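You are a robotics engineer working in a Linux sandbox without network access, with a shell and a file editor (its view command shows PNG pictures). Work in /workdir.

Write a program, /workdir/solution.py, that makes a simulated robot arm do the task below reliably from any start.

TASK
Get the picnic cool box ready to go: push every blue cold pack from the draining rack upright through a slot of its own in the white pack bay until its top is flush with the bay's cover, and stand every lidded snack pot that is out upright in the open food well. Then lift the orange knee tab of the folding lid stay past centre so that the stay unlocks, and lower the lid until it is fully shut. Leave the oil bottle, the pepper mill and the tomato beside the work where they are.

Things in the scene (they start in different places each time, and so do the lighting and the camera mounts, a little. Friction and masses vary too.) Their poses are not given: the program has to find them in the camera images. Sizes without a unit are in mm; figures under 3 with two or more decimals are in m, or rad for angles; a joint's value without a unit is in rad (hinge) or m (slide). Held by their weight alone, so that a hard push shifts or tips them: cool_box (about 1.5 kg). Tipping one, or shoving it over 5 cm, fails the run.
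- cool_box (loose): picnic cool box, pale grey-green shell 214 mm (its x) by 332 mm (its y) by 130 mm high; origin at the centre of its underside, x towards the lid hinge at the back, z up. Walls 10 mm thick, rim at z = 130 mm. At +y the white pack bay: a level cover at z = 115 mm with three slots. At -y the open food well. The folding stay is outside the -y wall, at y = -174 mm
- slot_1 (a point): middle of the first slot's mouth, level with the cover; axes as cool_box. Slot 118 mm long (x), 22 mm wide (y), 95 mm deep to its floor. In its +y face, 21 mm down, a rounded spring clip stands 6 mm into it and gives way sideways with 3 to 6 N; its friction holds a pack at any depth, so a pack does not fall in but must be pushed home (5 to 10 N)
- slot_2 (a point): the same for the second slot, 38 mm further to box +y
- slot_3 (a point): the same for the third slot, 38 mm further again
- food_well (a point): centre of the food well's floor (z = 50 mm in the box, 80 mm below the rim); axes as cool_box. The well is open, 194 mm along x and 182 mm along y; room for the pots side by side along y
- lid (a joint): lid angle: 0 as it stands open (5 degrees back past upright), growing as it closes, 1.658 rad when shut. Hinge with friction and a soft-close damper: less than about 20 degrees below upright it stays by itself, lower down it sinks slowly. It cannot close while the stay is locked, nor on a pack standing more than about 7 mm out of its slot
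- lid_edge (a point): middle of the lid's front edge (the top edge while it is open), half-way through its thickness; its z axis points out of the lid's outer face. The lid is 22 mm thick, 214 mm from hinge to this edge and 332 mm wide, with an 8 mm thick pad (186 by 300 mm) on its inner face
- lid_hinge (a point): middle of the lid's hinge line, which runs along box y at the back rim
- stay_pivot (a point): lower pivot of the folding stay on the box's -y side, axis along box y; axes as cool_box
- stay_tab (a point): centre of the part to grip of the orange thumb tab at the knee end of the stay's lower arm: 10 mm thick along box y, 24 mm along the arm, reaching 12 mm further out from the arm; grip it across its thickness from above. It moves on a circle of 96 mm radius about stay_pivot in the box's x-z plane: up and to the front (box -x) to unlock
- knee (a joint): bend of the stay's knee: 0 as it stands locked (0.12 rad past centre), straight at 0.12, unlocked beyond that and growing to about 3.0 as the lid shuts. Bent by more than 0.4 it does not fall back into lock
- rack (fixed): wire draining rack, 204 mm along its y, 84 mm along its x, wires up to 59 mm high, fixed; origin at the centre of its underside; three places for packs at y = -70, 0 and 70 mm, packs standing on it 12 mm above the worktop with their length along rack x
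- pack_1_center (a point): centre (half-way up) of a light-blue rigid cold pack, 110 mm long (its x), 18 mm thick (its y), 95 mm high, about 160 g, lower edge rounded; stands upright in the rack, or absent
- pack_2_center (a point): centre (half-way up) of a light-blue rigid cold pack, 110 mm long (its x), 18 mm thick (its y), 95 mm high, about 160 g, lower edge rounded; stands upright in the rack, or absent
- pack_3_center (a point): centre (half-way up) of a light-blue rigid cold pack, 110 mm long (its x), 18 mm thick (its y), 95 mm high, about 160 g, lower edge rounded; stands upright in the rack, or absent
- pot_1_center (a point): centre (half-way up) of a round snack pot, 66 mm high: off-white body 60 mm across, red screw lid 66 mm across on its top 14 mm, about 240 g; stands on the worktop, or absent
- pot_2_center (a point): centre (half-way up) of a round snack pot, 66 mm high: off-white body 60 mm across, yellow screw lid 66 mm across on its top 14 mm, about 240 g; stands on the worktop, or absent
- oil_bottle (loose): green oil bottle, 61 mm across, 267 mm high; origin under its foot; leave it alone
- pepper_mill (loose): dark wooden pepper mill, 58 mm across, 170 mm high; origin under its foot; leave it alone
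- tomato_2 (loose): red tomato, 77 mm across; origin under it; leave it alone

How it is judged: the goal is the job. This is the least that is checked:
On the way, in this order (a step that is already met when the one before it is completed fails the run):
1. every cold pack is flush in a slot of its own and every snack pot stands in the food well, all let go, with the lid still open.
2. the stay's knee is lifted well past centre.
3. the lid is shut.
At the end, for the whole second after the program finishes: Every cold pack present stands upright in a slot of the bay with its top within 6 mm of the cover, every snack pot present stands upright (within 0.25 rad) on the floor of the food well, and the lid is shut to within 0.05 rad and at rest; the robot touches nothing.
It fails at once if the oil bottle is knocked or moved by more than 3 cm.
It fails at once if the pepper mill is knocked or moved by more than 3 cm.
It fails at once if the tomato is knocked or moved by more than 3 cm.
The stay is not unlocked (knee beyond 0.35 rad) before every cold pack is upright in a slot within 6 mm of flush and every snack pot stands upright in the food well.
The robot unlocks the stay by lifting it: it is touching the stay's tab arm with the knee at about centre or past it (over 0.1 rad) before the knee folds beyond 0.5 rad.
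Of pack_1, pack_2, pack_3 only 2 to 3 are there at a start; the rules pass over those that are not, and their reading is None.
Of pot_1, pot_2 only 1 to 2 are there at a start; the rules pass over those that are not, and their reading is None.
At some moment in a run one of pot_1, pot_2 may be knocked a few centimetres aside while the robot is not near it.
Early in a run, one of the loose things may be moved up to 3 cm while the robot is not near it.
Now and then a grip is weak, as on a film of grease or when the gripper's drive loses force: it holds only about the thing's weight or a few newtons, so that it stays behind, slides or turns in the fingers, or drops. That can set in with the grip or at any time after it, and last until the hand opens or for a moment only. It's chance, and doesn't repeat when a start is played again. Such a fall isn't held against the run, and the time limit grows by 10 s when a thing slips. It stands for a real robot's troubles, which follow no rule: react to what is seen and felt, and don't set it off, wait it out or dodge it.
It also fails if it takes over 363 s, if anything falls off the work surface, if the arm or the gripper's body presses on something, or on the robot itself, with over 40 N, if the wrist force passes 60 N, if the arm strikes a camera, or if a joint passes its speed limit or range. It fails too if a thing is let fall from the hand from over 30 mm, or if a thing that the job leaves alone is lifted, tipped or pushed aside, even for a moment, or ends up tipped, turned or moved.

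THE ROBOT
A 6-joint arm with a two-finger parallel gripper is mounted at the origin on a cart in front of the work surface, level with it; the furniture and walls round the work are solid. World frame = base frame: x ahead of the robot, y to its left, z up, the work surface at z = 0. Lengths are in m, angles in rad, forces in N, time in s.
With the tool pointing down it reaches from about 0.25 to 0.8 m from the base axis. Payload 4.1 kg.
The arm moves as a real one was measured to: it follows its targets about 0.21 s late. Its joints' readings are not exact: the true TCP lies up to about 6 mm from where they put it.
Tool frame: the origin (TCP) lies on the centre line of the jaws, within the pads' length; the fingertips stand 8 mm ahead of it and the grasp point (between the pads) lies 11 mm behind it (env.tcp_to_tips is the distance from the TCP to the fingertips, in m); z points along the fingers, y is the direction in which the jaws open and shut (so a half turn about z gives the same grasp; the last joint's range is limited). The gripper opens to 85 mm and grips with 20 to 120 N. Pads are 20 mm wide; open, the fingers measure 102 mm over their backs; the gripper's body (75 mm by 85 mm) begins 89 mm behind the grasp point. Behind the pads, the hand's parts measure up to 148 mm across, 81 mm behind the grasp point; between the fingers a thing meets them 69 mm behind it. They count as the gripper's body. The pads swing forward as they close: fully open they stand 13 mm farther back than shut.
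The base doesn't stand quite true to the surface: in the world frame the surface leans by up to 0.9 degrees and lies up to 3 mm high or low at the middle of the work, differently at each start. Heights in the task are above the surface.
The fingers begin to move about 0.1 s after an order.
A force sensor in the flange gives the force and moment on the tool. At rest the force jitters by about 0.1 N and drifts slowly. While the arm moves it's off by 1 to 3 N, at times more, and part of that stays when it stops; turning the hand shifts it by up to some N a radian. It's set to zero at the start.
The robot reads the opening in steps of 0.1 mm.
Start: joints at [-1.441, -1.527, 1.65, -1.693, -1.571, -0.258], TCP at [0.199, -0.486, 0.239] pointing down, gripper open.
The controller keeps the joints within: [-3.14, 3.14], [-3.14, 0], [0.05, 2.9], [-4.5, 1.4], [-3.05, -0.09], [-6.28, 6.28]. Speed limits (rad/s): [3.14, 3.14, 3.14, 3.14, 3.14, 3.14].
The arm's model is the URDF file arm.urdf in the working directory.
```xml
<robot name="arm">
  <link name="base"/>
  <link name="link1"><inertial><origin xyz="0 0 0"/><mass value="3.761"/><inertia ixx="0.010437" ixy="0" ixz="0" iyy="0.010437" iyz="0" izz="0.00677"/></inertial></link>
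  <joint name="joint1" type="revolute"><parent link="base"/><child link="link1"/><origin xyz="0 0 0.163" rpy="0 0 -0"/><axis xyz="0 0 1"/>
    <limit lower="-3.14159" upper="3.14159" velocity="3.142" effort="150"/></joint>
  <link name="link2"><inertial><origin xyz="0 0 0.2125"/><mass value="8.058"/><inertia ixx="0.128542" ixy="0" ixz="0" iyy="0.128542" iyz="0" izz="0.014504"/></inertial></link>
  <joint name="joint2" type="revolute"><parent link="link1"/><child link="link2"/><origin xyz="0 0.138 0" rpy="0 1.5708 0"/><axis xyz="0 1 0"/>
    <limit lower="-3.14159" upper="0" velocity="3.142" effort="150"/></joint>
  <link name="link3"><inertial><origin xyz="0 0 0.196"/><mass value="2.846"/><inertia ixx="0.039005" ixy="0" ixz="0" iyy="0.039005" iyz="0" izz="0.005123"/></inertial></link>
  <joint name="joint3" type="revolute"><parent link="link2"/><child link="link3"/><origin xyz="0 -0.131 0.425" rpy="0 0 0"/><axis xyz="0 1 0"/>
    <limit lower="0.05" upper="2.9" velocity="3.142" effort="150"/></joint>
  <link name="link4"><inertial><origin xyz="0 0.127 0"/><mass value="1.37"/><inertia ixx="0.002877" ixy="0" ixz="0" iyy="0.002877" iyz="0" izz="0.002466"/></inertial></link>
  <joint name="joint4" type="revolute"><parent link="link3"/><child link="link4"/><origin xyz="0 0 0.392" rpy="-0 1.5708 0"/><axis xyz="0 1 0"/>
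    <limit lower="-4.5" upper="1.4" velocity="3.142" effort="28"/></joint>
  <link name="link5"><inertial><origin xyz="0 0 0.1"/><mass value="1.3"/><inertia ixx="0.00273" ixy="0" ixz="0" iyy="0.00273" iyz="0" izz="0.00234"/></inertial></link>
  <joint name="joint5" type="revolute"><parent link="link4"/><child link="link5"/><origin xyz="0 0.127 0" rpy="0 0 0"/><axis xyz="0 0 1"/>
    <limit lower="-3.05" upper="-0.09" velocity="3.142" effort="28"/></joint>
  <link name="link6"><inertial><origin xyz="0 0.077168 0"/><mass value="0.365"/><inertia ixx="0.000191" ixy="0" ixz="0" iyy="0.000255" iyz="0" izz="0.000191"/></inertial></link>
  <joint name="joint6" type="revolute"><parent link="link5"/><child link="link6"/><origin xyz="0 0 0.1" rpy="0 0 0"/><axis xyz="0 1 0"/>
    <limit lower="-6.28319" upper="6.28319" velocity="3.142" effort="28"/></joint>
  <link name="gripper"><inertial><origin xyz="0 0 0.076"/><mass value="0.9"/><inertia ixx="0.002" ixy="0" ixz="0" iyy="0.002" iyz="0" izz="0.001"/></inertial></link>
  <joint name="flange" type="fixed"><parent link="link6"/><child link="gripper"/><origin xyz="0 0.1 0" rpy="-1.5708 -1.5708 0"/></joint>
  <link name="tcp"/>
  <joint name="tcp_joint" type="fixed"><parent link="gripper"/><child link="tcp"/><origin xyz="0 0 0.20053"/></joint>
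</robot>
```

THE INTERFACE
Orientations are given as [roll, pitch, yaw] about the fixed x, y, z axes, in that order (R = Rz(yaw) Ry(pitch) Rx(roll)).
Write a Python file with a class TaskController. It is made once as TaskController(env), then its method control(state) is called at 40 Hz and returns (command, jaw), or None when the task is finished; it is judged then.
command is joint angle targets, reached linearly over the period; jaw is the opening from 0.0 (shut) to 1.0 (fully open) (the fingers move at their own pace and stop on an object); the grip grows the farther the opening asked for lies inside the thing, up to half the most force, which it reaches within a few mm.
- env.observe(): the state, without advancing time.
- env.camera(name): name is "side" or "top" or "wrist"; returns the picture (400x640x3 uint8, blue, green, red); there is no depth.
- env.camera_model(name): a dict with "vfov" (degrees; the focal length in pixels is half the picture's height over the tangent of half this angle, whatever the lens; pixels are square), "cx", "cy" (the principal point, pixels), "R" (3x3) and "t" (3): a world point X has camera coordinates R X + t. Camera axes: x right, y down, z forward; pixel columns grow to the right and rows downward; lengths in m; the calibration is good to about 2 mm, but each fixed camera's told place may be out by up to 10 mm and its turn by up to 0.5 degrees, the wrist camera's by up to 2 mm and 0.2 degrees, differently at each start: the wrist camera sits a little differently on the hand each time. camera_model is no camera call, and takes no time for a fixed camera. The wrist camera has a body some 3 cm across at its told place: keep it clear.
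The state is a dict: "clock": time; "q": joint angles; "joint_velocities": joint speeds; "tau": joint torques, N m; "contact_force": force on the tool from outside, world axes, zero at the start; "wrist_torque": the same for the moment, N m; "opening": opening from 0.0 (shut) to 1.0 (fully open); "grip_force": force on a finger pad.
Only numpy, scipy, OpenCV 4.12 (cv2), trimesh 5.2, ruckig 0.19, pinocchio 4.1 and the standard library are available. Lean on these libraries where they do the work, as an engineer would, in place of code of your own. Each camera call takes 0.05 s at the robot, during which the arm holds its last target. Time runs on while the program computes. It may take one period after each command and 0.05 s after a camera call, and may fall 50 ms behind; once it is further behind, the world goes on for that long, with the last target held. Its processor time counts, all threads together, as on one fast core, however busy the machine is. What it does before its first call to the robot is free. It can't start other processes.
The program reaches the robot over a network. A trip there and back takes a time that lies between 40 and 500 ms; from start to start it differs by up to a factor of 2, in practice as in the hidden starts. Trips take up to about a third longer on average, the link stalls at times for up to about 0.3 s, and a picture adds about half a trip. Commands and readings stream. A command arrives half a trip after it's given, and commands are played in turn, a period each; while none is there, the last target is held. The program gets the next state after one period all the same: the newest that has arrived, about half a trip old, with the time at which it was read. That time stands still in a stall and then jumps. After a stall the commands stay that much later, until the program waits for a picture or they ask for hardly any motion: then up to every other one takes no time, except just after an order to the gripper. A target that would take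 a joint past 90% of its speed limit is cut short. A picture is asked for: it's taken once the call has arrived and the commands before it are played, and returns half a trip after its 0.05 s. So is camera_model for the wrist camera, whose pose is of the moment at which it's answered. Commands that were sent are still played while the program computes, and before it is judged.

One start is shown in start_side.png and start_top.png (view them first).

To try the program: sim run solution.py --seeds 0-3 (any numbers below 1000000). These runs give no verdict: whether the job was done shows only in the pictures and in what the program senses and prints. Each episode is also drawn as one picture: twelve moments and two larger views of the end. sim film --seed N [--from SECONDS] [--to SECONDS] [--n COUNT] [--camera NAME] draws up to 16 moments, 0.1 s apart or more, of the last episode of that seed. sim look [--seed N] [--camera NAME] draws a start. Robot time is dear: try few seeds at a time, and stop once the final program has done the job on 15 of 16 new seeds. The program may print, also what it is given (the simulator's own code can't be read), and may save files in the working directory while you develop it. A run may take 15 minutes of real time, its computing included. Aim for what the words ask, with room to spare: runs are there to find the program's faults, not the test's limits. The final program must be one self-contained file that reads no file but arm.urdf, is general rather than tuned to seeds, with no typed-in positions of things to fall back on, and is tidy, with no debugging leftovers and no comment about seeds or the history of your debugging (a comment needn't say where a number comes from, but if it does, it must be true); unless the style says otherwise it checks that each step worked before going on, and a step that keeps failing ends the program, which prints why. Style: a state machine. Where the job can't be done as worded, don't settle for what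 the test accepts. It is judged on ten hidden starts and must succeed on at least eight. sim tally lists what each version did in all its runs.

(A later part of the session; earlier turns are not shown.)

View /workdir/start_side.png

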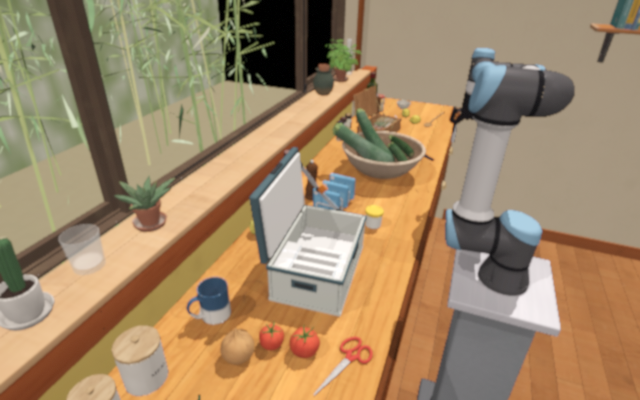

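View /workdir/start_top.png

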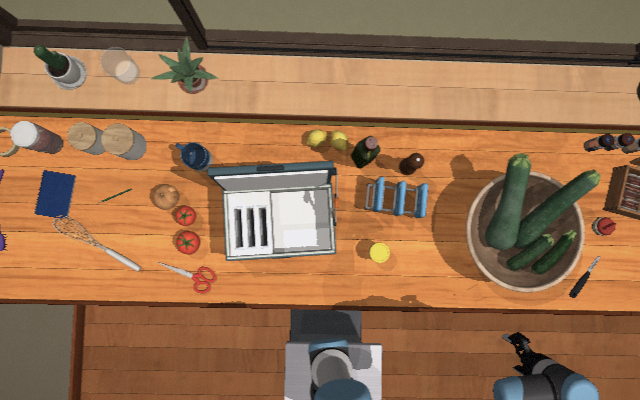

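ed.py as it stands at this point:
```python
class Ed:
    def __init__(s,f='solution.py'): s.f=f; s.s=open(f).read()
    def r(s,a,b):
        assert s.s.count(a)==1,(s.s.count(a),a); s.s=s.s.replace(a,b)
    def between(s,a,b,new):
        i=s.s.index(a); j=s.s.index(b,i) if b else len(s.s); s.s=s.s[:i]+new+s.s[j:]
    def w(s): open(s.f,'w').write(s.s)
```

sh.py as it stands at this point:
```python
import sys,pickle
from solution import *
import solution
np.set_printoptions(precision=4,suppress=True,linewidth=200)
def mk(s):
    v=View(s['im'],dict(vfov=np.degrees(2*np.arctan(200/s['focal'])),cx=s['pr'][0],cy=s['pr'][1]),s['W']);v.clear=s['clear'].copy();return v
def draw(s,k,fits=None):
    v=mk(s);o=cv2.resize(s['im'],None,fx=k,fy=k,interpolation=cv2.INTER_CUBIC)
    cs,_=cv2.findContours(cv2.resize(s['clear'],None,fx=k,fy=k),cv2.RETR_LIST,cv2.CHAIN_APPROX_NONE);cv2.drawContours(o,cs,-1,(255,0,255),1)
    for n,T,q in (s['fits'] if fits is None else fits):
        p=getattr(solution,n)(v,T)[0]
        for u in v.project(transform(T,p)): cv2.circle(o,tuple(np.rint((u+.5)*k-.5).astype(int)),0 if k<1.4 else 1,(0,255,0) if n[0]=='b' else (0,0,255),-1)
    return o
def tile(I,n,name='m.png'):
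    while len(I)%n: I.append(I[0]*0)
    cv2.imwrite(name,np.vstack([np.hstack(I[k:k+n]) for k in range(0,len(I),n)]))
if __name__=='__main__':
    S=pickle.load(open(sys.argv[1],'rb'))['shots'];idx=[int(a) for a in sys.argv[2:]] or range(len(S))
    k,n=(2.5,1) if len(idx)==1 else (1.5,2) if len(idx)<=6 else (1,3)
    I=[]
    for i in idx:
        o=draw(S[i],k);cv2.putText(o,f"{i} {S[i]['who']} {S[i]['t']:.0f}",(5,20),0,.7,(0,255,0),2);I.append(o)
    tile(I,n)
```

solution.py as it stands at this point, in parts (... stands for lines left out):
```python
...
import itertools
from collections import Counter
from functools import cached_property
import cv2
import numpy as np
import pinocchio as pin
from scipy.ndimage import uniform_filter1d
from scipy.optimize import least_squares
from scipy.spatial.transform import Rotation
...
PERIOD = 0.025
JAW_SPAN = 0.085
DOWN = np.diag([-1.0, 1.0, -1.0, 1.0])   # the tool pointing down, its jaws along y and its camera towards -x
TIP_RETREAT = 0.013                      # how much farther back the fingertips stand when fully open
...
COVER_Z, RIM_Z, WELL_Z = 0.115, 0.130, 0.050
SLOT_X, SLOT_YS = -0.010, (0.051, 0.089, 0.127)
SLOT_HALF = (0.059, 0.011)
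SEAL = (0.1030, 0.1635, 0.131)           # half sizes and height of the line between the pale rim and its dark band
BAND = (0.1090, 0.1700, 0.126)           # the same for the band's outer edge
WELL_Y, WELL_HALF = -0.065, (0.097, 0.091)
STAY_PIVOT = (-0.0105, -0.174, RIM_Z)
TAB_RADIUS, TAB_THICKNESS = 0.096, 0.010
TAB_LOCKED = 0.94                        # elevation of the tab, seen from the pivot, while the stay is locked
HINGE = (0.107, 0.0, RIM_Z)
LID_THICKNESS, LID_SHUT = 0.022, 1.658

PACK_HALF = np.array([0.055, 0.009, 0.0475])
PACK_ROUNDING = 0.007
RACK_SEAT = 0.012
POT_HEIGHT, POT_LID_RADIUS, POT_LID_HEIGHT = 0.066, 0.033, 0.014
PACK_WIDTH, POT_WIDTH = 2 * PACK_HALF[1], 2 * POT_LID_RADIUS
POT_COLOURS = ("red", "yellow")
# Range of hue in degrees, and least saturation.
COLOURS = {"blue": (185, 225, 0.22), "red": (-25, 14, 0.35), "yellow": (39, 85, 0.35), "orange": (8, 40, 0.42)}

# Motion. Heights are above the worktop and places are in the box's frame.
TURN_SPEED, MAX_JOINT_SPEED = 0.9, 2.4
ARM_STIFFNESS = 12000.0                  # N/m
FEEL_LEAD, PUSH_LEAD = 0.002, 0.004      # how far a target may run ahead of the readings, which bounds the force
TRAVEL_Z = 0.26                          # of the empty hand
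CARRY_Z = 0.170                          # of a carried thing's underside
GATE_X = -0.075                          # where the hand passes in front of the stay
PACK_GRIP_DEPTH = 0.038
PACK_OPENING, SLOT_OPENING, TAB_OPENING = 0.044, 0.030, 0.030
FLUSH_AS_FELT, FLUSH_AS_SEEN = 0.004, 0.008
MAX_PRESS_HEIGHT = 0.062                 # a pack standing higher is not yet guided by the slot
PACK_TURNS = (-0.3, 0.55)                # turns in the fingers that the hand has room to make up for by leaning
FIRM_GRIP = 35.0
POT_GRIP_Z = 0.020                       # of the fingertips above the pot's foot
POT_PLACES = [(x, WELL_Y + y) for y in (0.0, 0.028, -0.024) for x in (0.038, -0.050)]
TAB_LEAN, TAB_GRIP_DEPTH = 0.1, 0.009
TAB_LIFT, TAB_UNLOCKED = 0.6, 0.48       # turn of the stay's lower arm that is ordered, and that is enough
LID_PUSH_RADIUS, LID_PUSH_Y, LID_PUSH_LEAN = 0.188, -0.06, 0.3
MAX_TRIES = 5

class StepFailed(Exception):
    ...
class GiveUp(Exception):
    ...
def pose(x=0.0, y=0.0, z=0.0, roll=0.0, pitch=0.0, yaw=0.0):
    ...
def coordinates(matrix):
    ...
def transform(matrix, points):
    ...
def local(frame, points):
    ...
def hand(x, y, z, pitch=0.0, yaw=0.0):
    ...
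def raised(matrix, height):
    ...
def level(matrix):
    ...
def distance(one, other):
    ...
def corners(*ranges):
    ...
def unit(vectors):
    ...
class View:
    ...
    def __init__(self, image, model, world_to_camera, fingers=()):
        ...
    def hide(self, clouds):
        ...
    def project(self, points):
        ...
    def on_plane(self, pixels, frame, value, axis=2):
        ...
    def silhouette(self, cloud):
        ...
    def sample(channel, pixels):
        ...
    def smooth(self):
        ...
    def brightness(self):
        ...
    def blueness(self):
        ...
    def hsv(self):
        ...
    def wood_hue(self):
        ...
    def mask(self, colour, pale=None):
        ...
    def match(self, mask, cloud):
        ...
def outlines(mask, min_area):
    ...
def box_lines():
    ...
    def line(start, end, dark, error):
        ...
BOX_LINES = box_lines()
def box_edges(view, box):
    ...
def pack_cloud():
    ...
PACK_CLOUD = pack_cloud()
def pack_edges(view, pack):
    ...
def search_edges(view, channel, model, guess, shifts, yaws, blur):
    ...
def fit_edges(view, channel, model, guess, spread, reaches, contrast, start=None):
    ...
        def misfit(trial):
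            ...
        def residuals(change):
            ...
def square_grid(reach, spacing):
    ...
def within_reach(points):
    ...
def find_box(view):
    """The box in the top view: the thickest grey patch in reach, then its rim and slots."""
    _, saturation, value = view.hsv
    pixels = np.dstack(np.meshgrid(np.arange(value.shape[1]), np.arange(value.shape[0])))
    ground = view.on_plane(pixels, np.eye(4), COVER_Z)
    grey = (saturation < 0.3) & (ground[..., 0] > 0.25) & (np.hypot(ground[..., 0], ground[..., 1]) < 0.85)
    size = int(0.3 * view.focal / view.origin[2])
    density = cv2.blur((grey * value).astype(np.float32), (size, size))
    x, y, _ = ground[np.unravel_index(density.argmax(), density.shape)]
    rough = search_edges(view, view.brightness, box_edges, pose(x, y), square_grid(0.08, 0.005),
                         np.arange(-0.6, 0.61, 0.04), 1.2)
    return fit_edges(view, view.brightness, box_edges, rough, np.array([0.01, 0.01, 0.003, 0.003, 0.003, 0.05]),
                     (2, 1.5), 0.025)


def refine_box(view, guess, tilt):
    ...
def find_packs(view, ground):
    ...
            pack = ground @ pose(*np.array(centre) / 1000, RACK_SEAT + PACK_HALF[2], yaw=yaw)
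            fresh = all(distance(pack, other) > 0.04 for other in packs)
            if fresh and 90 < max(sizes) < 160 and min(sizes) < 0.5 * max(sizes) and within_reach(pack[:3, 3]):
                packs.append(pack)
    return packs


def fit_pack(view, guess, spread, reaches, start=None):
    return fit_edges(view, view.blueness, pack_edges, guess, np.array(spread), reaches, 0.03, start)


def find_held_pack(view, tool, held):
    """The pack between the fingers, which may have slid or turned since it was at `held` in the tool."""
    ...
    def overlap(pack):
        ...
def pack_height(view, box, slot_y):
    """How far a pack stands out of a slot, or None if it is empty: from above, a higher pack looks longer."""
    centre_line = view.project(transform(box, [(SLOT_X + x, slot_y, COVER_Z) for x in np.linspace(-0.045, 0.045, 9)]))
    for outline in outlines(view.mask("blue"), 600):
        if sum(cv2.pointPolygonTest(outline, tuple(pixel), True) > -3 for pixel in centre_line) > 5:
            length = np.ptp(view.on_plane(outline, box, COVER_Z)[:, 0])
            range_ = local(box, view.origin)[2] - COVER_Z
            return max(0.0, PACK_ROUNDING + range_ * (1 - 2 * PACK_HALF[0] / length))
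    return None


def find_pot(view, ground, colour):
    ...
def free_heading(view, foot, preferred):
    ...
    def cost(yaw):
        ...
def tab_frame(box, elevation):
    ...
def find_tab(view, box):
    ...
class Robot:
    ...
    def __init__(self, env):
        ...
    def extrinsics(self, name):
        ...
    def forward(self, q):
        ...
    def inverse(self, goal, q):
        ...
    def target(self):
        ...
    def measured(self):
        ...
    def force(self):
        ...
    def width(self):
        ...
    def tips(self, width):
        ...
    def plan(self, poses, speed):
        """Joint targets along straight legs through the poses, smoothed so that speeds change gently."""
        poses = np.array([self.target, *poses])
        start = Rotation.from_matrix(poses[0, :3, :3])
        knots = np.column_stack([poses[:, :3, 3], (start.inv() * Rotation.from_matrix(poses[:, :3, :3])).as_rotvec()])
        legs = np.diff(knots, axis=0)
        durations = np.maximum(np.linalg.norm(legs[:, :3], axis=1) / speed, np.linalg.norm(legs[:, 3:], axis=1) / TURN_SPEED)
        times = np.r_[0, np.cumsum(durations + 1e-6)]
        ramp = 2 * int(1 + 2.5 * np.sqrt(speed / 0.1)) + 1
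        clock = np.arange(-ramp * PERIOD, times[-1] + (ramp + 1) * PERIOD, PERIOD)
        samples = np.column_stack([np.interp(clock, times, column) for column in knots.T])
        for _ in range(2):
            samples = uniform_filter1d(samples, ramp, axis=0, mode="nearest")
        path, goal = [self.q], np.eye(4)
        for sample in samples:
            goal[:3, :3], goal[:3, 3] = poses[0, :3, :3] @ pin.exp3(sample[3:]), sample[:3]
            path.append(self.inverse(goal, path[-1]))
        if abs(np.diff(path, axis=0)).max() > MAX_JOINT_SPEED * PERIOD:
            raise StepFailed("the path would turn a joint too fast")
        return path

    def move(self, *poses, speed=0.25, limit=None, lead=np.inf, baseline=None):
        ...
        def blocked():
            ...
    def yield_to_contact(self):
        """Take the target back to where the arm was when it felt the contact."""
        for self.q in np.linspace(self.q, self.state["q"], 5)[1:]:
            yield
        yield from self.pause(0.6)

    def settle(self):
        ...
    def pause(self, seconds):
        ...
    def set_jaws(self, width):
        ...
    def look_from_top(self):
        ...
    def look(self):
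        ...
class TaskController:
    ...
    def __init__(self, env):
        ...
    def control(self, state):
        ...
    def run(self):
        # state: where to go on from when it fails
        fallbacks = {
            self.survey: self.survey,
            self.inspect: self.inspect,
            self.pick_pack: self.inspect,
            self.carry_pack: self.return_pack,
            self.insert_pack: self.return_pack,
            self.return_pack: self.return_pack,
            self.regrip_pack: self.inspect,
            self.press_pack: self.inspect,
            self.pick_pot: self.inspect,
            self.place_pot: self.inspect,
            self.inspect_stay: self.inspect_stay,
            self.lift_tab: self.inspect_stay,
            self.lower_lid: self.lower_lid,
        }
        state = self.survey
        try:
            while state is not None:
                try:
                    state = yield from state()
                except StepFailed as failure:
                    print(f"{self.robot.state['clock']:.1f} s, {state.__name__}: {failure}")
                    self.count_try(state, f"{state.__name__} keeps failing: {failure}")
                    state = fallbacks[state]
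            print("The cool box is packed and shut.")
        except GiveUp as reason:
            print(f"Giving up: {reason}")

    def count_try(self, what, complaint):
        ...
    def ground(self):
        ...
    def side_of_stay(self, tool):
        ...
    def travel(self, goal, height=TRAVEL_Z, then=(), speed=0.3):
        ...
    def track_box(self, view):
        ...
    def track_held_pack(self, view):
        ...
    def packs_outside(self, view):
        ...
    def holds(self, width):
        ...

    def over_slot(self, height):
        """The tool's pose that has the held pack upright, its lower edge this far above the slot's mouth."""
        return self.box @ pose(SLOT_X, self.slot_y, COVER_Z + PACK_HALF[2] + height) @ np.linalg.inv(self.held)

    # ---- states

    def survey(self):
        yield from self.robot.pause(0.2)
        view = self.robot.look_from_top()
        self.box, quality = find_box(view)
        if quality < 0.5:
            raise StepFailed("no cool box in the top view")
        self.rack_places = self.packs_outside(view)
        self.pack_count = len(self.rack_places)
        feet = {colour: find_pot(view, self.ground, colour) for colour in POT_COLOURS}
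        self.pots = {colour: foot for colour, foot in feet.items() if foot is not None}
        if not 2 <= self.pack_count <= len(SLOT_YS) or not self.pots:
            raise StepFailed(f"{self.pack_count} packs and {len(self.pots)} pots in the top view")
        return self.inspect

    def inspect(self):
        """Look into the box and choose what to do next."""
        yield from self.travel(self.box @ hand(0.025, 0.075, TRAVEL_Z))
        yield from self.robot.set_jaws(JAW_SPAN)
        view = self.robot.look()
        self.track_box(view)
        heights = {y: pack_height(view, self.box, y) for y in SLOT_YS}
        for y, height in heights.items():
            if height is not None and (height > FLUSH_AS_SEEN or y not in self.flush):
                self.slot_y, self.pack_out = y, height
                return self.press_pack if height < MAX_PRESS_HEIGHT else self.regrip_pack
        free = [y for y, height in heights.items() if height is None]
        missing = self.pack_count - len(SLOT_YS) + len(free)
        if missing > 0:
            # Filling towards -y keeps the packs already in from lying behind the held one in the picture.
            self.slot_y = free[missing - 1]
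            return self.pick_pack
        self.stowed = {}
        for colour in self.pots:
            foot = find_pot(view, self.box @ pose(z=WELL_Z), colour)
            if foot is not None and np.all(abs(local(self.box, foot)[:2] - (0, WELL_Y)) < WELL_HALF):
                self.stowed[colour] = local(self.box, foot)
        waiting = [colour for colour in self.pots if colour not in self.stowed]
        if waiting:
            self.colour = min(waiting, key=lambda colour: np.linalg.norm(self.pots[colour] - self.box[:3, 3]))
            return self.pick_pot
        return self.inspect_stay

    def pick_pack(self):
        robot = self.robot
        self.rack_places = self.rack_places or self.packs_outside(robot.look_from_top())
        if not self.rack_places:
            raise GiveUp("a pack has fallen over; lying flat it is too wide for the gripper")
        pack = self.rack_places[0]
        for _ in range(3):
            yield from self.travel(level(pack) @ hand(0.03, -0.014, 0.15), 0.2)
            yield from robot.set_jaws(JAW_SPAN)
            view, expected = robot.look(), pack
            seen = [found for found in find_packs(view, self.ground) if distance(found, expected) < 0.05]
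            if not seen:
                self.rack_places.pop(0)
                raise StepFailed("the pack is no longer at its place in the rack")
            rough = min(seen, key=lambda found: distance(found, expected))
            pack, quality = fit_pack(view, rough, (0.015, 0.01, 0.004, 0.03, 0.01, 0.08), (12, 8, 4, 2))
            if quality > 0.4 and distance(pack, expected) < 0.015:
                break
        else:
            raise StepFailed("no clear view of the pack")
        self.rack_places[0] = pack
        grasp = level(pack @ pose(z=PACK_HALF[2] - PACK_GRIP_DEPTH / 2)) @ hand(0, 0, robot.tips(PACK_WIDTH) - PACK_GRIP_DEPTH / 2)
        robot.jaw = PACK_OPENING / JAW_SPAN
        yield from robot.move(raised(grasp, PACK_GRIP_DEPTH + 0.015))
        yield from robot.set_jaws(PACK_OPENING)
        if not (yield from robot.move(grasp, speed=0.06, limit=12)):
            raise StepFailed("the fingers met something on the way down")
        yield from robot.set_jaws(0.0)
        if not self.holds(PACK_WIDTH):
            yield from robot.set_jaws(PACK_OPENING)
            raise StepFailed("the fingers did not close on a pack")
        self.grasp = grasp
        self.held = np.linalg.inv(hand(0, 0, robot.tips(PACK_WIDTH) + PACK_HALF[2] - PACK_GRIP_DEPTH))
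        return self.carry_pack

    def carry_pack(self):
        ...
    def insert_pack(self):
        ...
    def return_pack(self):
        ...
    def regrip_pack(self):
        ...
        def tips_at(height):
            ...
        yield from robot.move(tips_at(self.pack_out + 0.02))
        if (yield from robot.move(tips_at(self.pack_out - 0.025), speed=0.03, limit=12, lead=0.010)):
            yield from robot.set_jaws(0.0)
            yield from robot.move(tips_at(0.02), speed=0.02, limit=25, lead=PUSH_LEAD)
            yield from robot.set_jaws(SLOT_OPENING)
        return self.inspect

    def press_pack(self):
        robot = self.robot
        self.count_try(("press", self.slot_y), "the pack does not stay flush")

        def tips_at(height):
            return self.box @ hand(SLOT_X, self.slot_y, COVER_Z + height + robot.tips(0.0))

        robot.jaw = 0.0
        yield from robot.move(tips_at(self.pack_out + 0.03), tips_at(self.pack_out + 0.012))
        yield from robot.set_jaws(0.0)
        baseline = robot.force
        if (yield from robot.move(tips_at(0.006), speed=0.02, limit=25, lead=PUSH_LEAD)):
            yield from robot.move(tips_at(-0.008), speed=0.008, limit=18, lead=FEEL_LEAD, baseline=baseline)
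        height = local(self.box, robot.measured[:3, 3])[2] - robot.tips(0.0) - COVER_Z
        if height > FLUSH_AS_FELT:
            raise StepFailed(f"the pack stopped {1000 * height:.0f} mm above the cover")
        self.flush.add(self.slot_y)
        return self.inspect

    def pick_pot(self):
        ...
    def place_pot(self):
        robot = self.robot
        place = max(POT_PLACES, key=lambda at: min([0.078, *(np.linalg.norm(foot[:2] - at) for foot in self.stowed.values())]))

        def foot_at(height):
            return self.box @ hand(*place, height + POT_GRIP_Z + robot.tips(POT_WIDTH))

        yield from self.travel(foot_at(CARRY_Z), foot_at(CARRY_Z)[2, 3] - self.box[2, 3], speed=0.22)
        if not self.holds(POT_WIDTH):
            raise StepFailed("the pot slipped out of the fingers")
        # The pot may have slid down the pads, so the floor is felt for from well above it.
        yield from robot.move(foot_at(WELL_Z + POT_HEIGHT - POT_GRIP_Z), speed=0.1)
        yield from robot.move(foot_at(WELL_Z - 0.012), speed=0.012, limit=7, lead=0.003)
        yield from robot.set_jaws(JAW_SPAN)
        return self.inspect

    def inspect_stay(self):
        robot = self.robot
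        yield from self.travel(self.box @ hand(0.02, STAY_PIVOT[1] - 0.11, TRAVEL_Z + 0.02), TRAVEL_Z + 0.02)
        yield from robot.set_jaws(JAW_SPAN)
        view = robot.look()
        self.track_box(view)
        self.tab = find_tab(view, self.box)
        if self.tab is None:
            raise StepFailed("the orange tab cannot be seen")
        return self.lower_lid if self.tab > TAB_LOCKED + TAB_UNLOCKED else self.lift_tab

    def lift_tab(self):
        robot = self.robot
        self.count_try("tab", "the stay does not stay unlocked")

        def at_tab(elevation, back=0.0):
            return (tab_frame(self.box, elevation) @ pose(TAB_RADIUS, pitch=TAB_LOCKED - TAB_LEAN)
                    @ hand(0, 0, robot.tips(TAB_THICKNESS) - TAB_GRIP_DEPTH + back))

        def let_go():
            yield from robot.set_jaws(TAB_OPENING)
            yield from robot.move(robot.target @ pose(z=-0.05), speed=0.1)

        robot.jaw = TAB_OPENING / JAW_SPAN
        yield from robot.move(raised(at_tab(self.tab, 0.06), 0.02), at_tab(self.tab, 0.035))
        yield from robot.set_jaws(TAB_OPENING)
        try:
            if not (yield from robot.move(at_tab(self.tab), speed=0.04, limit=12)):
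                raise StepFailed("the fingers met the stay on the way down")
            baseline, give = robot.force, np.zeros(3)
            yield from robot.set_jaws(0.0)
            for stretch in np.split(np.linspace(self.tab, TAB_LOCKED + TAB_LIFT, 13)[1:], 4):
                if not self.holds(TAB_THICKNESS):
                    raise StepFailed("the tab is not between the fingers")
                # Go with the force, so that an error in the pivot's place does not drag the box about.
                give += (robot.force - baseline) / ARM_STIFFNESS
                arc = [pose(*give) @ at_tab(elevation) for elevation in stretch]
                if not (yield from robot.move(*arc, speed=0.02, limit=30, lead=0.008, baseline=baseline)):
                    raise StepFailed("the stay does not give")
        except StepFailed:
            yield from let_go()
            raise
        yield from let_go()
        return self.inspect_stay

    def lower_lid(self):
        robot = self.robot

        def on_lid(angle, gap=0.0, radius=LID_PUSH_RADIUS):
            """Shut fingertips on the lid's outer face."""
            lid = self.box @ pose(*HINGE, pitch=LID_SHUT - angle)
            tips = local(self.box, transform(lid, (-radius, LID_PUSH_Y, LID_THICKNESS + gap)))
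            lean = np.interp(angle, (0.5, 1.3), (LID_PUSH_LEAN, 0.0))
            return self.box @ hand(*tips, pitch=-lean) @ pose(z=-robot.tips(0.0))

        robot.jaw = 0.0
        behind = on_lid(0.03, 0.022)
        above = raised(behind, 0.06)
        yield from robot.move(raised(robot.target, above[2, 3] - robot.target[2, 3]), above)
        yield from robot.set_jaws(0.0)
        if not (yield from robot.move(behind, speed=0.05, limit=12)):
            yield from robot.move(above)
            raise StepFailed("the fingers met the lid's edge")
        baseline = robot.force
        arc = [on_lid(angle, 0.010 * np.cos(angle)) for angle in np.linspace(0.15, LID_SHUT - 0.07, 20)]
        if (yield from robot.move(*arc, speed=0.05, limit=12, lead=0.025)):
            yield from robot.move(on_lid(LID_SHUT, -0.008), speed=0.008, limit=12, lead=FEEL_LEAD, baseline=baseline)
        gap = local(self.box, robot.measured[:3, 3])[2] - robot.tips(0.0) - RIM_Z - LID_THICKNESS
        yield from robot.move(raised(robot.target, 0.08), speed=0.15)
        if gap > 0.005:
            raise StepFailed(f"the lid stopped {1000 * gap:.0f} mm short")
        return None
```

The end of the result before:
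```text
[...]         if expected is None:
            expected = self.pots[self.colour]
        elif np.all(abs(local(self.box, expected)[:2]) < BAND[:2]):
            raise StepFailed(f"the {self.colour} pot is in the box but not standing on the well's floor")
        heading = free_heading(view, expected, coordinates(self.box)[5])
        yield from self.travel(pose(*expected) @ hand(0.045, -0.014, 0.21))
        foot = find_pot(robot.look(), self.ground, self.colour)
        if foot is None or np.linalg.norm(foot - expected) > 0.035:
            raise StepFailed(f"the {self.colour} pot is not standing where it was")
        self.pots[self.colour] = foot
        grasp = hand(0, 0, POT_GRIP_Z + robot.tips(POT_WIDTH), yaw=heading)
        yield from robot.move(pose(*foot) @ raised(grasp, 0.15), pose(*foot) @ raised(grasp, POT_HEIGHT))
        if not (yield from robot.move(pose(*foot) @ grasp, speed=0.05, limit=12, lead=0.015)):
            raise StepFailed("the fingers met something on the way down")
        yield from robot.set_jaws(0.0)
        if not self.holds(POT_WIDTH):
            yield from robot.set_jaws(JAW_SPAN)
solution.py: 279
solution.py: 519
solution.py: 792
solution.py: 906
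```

```bash
cd /workdir; python - <<'E'
from ed import Ed
e=Ed()
e.r("POT_HEIGHT, POT_LID_RADIUS, POT_LID_HEIGHT = 0.066, 0.033, 0.014","POT_HEIGHT, POT_LID_RADIUS = 0.066, 0.033")
e.r("RACK_SEAT = 0.012\n","RACK_SEAT, RACK_PITCH = 0.012, 0.070     # height at which the packs stand in the rack, and their spacing\n")
e.r("def fit_pack(view, guess, spread, reaches, start=None):","def fit_pack(view, guess, spread, reaches):")
e.r("reaches, 0.03, start)","reaches, 0.03)")
e.r("the thickest grey patch in reach","the largest pale grey patch in reach")
e.r("FIRM_GRIP = 35.0\n","FIRM_GRIP = 35.0                         # a pad force below this means that the drive has lost force\n")
e.r("range_ = local(box, view.origin)[2] - COVER_Z","camera_height = local(box, view.origin)[2] - COVER_Z")
e.r("range_ * (1","camera_height * (1")
e.r('''        for self.q in np.linspace(self.q, self.state["q"], 5)[1:]:
            yield
''','''        for q in np.linspace(self.q, self.state["q"], 5)[1:]:
            self.q = q
            yield
''')
e.r('''        legs = np.diff(knots, axis=0)
        durations = np.maximum(np.linalg.norm(legs[:, :3], axis=1) / speed, np.linalg.norm(legs[:, 3:], axis=1) / TURN_SPEED)
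''','''        lengths, turns = np.linalg.norm(np.diff(knots, axis=0).reshape(-1, 2, 3), axis=2).T
        durations = np.maximum(lengths / speed, turns / TURN_SPEED)
''')
e.r('''        grasp = level(pack @ pose(z=PACK_HALF[2] - PACK_GRIP_DEPTH / 2)) @ hand(0, 0, robot.tips(PACK_WIDTH) - PACK_GRIP_DEPTH / 2)
''','''        between_pads = level(pack @ pose(z=PACK_HALF[2] - PACK_GRIP_DEPTH / 2))
        grasp = between_pads @ hand(0, 0, robot.tips(PACK_WIDTH) - PACK_GRIP_DEPTH / 2)
''')
e.r('''        place = max(POT_PLACES, key=lambda at: min([0.078, *(np.linalg.norm(foot[:2] - at) for foot in self.stowed.values())]))
''','''
        def room(place):
            return min([POT_WIDTH + 0.012, *(np.linalg.norm(foot[:2] - place) for foot in self.stowed.values())])

        place = max(POT_PLACES, key=room)
''')
e.r('"a pack has fallen over; lying flat it is too wide for the gripper"','"a pack stands neither in the rack nor in a slot; lying flat it is too wide to grip"')
e.r('''            return self.pick_pot
        return self.inspect_stay
''','''            return self.pick_pot
        return self.check_worktop

    def check_worktop(self):
        """Make sure that the first survey overlooked nothing, for the lid is not opened again."""
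        yield from self.robot.pause(0.1)
        view = self.robot.look_from_top()
        packs = [pack for pack in self.packs_outside(view) if distance(pack, self.grasp) < 2.5 * RACK_PITCH]
        if packs and self.pack_count < len(SLOT_YS):
            self.rack_places, self.pack_count = packs, self.pack_count + 1
            return self.inspect
        for colour in set(POT_COLOURS) - set(self.pots):
            foot = find_pot(view, self.ground, colour)
            if foot is not None:
                self.pots[colour] = foot
                return self.inspect
        return self.inspect_stay
''')
e.r("            self.inspect_stay: self.inspect_stay,\n","            self.check_worktop: self.inspect,\n            self.inspect_stay: self.inspect_stay,\n")
e.r("        # state: where to go on from when it fails\n","        # For each state, the state to go on with when it fails.\n")
e.r('''    def survey(self):
''','''    def survey(self):
        """Find the box, the packs and the pots from above, while the arm is still out of the way."""
''')
e.r('''    def pick_pack(self):
''','''    def pick_pack(self):
        """Measure the next pack from straight above and grip it across its thickness."""
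''')
e.r('''    def press_pack(self):
''','''    def press_pack(self):
        """Push the pack home with shut fingertips and feel that it ends level with the cover."""
''')
e.r('''    def inspect_stay(self):
''','''    def inspect_stay(self):
        """See from outside, with the pale box behind it, how far the tab has been lifted."""
''')
e.r('''    def lift_tab(self):
''','''    def lift_tab(self):
        """Grip the tab and take it round the pivot, the hand turning with it."""
''')
e.r('''    def lower_lid(self):
''','''    def lower_lid(self):
        """Reach behind the lid's edge, follow it down and feel that it lies on the rim."""
''')
e.w()
E
sed -n 279p solution.py; awk 'length>120{print FNR": "$0}' solution.py; python -m pyflakes solution.py 2>&1 | head; sed -n '120,330p' solution.py
cat > t9.py <<'E'
import glob
from sh import *
for f in sorted(glob.glob('d/r_*.pkl')):
    S=pickle.load(open(f,'rb'))['shots']
    for i,s in enumerate(S):
        if s['who']=='pick_pot' and s['W'][2,3]>1.2:
            v=mk(s);g=pose(z=s['box'][2,3]);print(f,i,[p[:2,3].round(2) for p in find_packs(v,g) if abs(local(s['box'],p[:3,3])[1])>.2],[None if (p:=find_pot(v,g,c)) is None else (p[:2].round(2),round(free_heading(v,p,0),2)) for c in POT_COLOURS])
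E
python t9.py
```

```text
        scores = (np.clip((inner - outer) / (inner + outer + 0.1), -0.25, 0.25) * view.sample(view.clear, pixels)).sum(axis=1)
279:         scores = (np.clip((inner - outer) / (inner + outer + 0.1), -0.25, 0.25) * view.sample(view.clear, pixels)).sum(axis=1)
def unit(vectors):
    return vectors / np.linalg.norm(vectors, axis=-1, keepdims=True)


# ---------------------------------------------------------------- pictures

class View:
    """A picture with its camera's geometry; `fingers` are point clouds that enclose the hand's parts."""

    def __init__(self, image, model, world_to_camera, fingers=()):
        self.image = image
        self.focal = image.shape[0] / 2 / np.tan(np.radians(model["vfov"]) / 2)
        self.principal = np.array([model["cx"], model["cy"]])
        self.world_to_camera = world_to_camera
        self.origin = np.linalg.inv(world_to_camera)[:3, 3]
        self.fingers = list(fingers)
        self.hide(fingers)

    def hide(self, clouds):
        """Leave out of all measurements what lies within the silhouettes of these point clouds."""
        self.clear = np.zeros(self.image.shape[:2], np.uint8)
        self.clear[3:-3, 3:-3] = 1
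        for cloud in clouds:
            self.clear[self.silhouette(cloud)] = 0

    def project(self, points):
        seen = transform(self.world_to_camera, points)
        return self.focal * seen[..., :2] / seen[..., 2:] + self.principal

    def on_plane(self, pixels, frame, value, axis=2):
        """Where the pixels' rays meet the plane `axis` = `value` of `frame`, in that frame."""
        flat = (np.asarray(pixels, float) - self.principal) / self.focal
        camera = np.linalg.inv(self.world_to_camera @ frame)
        rays = np.concatenate([flat, np.ones_like(flat[..., :1])], axis=-1) @ camera[:3, :3].T
        return camera[:3, 3] + rays * (value - camera[axis, 3]) / rays[..., axis:axis + 1]

    def silhouette(self, cloud):
        mask = np.zeros(self.image.shape[:2], np.uint8)
        cv2.fillConvexPoly(mask, cv2.convexHull(np.rint(self.project(cloud)).astype(np.int32)), 1)
        return mask > 0

    @staticmethod
    def sample(channel, pixels):
        grid = pixels.astype(np.float32).reshape(-1, pixels.shape[-2], 2)
        return cv2.remap(channel, grid, None, cv2.INTER_LINEAR).reshape(pixels.shape[:-1] + channel.shape[2:])

    @cached_property
    def smooth(self):
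        return cv2.GaussianBlur(self.image.astype(np.float32) / 255, (5, 5), 0.7)

    @cached_property
    def brightness(self):
        return cv2.cvtColor(self.smooth, cv2.COLOR_BGR2GRAY)

    @cached_property
    def blueness(self):
        blue, _, red = cv2.split(self.smooth)
        return np.clip((blue - red) / (blue + red + 0.12), 0.0, None)

    @cached_property
    def hsv(self):
        hue, saturation, value = cv2.split(cv2.cvtColor(self.smooth, cv2.COLOR_BGR2HSV))
        return (hue + 90) % 360 - 90, saturation, value

    @cached_property
    def wood_hue(self):
        hue, saturation, _ = self.hsv
        return np.median(hue[(saturation > 0.35) & (hue > 15) & (hue < 42)])

    def mask(self, colour, pale=None):
        """Pixels of a colour, down to the saturation `pale`. Yellow is told from the worktop's own hue."""
        hue, saturation, value = self.hsv
        low, high, usual = COLOURS[colour]
        if colour == "yellow":
            low = min(low, 1.2 * self.wood_hue)
        found = (hue > low) & (hue < high) & (saturation > (pale or usual)) & (value > 0.1)
        return cv2.morphologyEx(found.astype(np.uint8), cv2.MORPH_OPEN, np.ones((3, 3)))

    def match(self, mask, cloud):
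        """Pixels of the cloud's visible silhouette that are in the mask, and those that are not."""
        inside = mask[self.silhouette(cloud) & (self.clear > 0)]
        hits = np.count_nonzero(inside)
        return hits, inside.size - hits


def outlines(mask, min_area):
    found, _ = cv2.findContours(mask, cv2.RETR_EXTERNAL, cv2.CHAIN_APPROX_NONE)
    return [contour[:, 0] for contour in found if cv2.contourArea(contour) >= min_area]


# ---------------------------------------------------------------- fitting models to edges
# An edge model maps (view, pose) to points on the thing, the picture directions in which the
# channel falls across them, and their standard errors in pixels.

def box_lines():
    """Points on the box's edges, the direction of each edge, its darker side and its error."""
    rows = []

    def line(start, end, dark, error):
        start, end = np.array(start), np.array(end)
        count = int(np.linalg.norm(end - start) / (0.005 * max(1.0, 1.2 * error)))
        for share in (np.arange(count) + 1) / (count + 1):
            rows.append([*(start + share * (end - start)), *unit(end - start), *dark, error])

    long, wide = SLOT_HALF
    for sign in (-1, 1):
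        for y in SLOT_YS:
            edge_x, edge_y = SLOT_X + sign * long, y + sign * wide
            line((SLOT_X - long, edge_y, COVER_Z), (SLOT_X + long, edge_y, COVER_Z), (0, -sign, 0), 0.5)
            line((edge_x, y - wide, COVER_Z), (edge_x, y + wide, COVER_Z), (-sign, 0, 0), 0.5)
    for (front, side, top), outward, error in ((SEAL, 1, 1.0), (BAND, -1, 2.0)):
        line((-front, -side, top), (-front, side, top), (-outward, 0, 0), error)
        for sign in (-1, 1):
            line((-front, sign * side, top), (0.8 * front, sign * side, top), (0, sign * outward, 0), error)
    rows = np.array(rows)
    return rows[:, :3], rows[:, 3:6], rows[:, 6:9], rows[:, 9]


BOX_LINES = box_lines()


def box_edges(view, box):
    points, along, dark, errors = BOX_LINES
    here, ahead, aside = (view.project(transform(box, points + 0.001 * step)) for step in (0, along, dark))
    normals = unit(ahead - here)[:, ::-1] * (1, -1)
    return points, normals * np.sign(np.sum(normals * (aside - here), axis=1))[:, None], errors


def pack_cloud():
    directions = unit(np.array([d for d in corners(*[(-1, -0.45, 0, 0.45, 1)] * 3) if abs(d).max() == 1]))
    return np.vstack([sign * (PACK_HALF - PACK_ROUNDING) + PACK_ROUNDING * directions[(directions * sign >= 0).all(1)]
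                      for sign in corners(*[(-1, 1)] * 3)])


PACK_CLOUD = pack_cloud()


def pack_edges(view, pack):
    """The outline of a pack, a point every few pixels."""
    pixels = view.project(transform(pack, PACK_CLOUD))
    ring = cv2.convexHull(pixels.astype(np.float32), returnPoints=False)[:, 0]
    ring = np.r_[ring, ring[0]]
    sides = np.diff(pixels[ring], axis=0)
    arc = np.r_[0, np.cumsum(np.linalg.norm(sides, axis=1))]
    stations = np.arange(0.0, arc[-1], 3.0)
    points = np.column_stack([np.interp(stations, arc, axis) for axis in PACK_CLOUD[ring].T])
    normals = unit(sides[np.searchsorted(arc, stations, side="right") - 1])[:, ::-1] * (1, -1)
    return points, normals, np.full(len(points), 0.6)


def search_edges(view, channel, model, guess, shifts, yaws, blur):
    """The pose among the shifted and turned guesses whose edges best match the picture."""
    best_score, best = -np.inf, guess
    for yaw in yaws:
        turned = guess @ pose(yaw=yaw)
        points, normals, _ = (part[::2] for part in model(view, turned))
        moved = (points + shifts[:, None]).reshape(-1, 3)
        pixels = view.project(transform(turned, moved)).reshape(len(shifts), -1, 2)
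        inner, outer = view.sample(channel, pixels - blur * normals), view.sample(channel, pixels + blur * normals)
        scores = (np.clip((inner - outer) / (inner + outer + 0.1), -0.25, 0.25) * view.sample(view.clear, pixels)).sum(axis=1)
        if scores.max() > best_score:
            best_score, best = scores.max(), turned @ pose(*shifts[scores.argmax()])
    return best


def fit_edges(view, channel, model, guess, spread, reaches, contrast, start=None):
    """Refine a pose known to within `spread`; returns it and the share of its visible edges that match."""
    step = np.zeros(6) if start is None else coordinates(np.linalg.inv(guess) @ start)
    for reach in reaches:
        current = guess @ pose(*step)
        points, normals, errors = model(view, current)
        pixels = view.project(transform(current, points))
        visible = view.sample(view.clear, pixels) > 0
        if visible.sum() < 12:
            return current, 0.0
        offsets = np.arange(-reach - 1.25, reach + 1.3, 0.25)
        across = pixels[:, None] + offsets[:, None] * normals[:, None]
        profiles, colours, offsets = view.sample(channel, across), view.sample(view.smooth, across), offsets[4:-4]
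        fall = profiles[:, :-8] - profiles[:, 8:]
        peaks = (fall * np.exp(-0.5 * (offsets / reach) ** 2)).argmax(axis=1)
        strong = fall[np.arange(len(fall)), peaks] > contrast
        # The channel picks the edge; the full colour change places it without bias.
        change = np.linalg.norm(colours[:, :-8] - colours[:, 8:], axis=2)
        peaks = np.where(abs(offsets - offsets[peaks, None]) <= 1.25, change, -1).argmax(axis=1)
        used = visible & strong & (abs(offsets[peaks]) <= reach)
        targets = (pixels + offsets[peaks, None] * normals)[used]
        points, normals, scales = points[used], normals[used], np.maximum(errors[used], reach / 4)

        def misfit(trial):
            return np.sum((view.project(transform(guess @ pose(*trial), points)) - targets) * normals, axis=1) / scales

        def residuals(change):
            error = misfit(step + change)
            return np.r_[0.6 * np.sign(error) * np.sqrt(np.log1p(error ** 2)), (step + change) / spread]

        step = step + least_squares(residuals, np.zeros(6), x_scale=spread, max_nfev=12, ftol=1e-4).x
    return guess @ pose(*step), np.sum(abs(misfit(step)) < 2) / visible.sum()


def square_grid(reach, spacing):
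    steps = np.arange(-reach, reach + spacing / 2, spacing)
    return corners(steps, steps, [0.0])


# ---------------------------------------------------------------- finding things

def within_reach(points):
    return (points[..., 0] > 0.2) & (np.hypot(points[..., 0], points[..., 1]) < 0.76)


def find_box(view):
d/r_28467.pkl 14 [] [(array([ 0.47, -0.31]), np.float64(0.0)), None]
d/r_32303.pkl 14 [] [(array([ 0.4, -0.3]), np.float64(0.0)), None]
d/r_37772.pkl 14 [] [None, (array([ 0.43, -0.3 ]), np.float64(0.0))]
d/r_37772.pkl 17 [] [None, (array([ 0.43, -0.29]), np.float64(0.0))]
d/r_43590.pkl 14 [] [(array([ 0.39, -0.28]), np.float64(0.0)), None]
d/r_46298.pkl 23 [] [(array([ 0.46, -0.07]), np.float64(0.6)), (array([ 0.45, -0.31]), np.float64(0.0))]
d/r_46298.pkl 26 [] [None, (array([ 0.45, -0.31]), np.float64(0.0))]
d/r_53275.pkl 14 [] [(array([ 0.41, -0.33]), np.float64(0.0)), (array([ 0.43, -0.15]), np.float64(0.0))]
d/r_53275.pkl 17 [] [(array([ 0.41, -0.33]), np.float64(0.0)), (array([0.59, 0.12]), np.float64(0.0))]
d/r_71809.pkl 23 [] [(array([ 0.44, -0.11]), np.float64(0.0)), (array([ 0.48, -0.31]), np.float64(0.0))]
d/r_71809.pkl 26 [] [None, (array([ 0.48, -0.31]), np.float64(0.0))]
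d/r_83281.pkl 23 [] [(array([ 0.43, -0.31]), np.float64(0.0)), None]
d/r_91645.pkl 26 [] [(array([ 0.4 , -0.32]), np.float64(0.0)), None]
d/r_91645.pkl 29 [] [(array([ 0.41, -0.29]), np.float64(0.0)), None]
```

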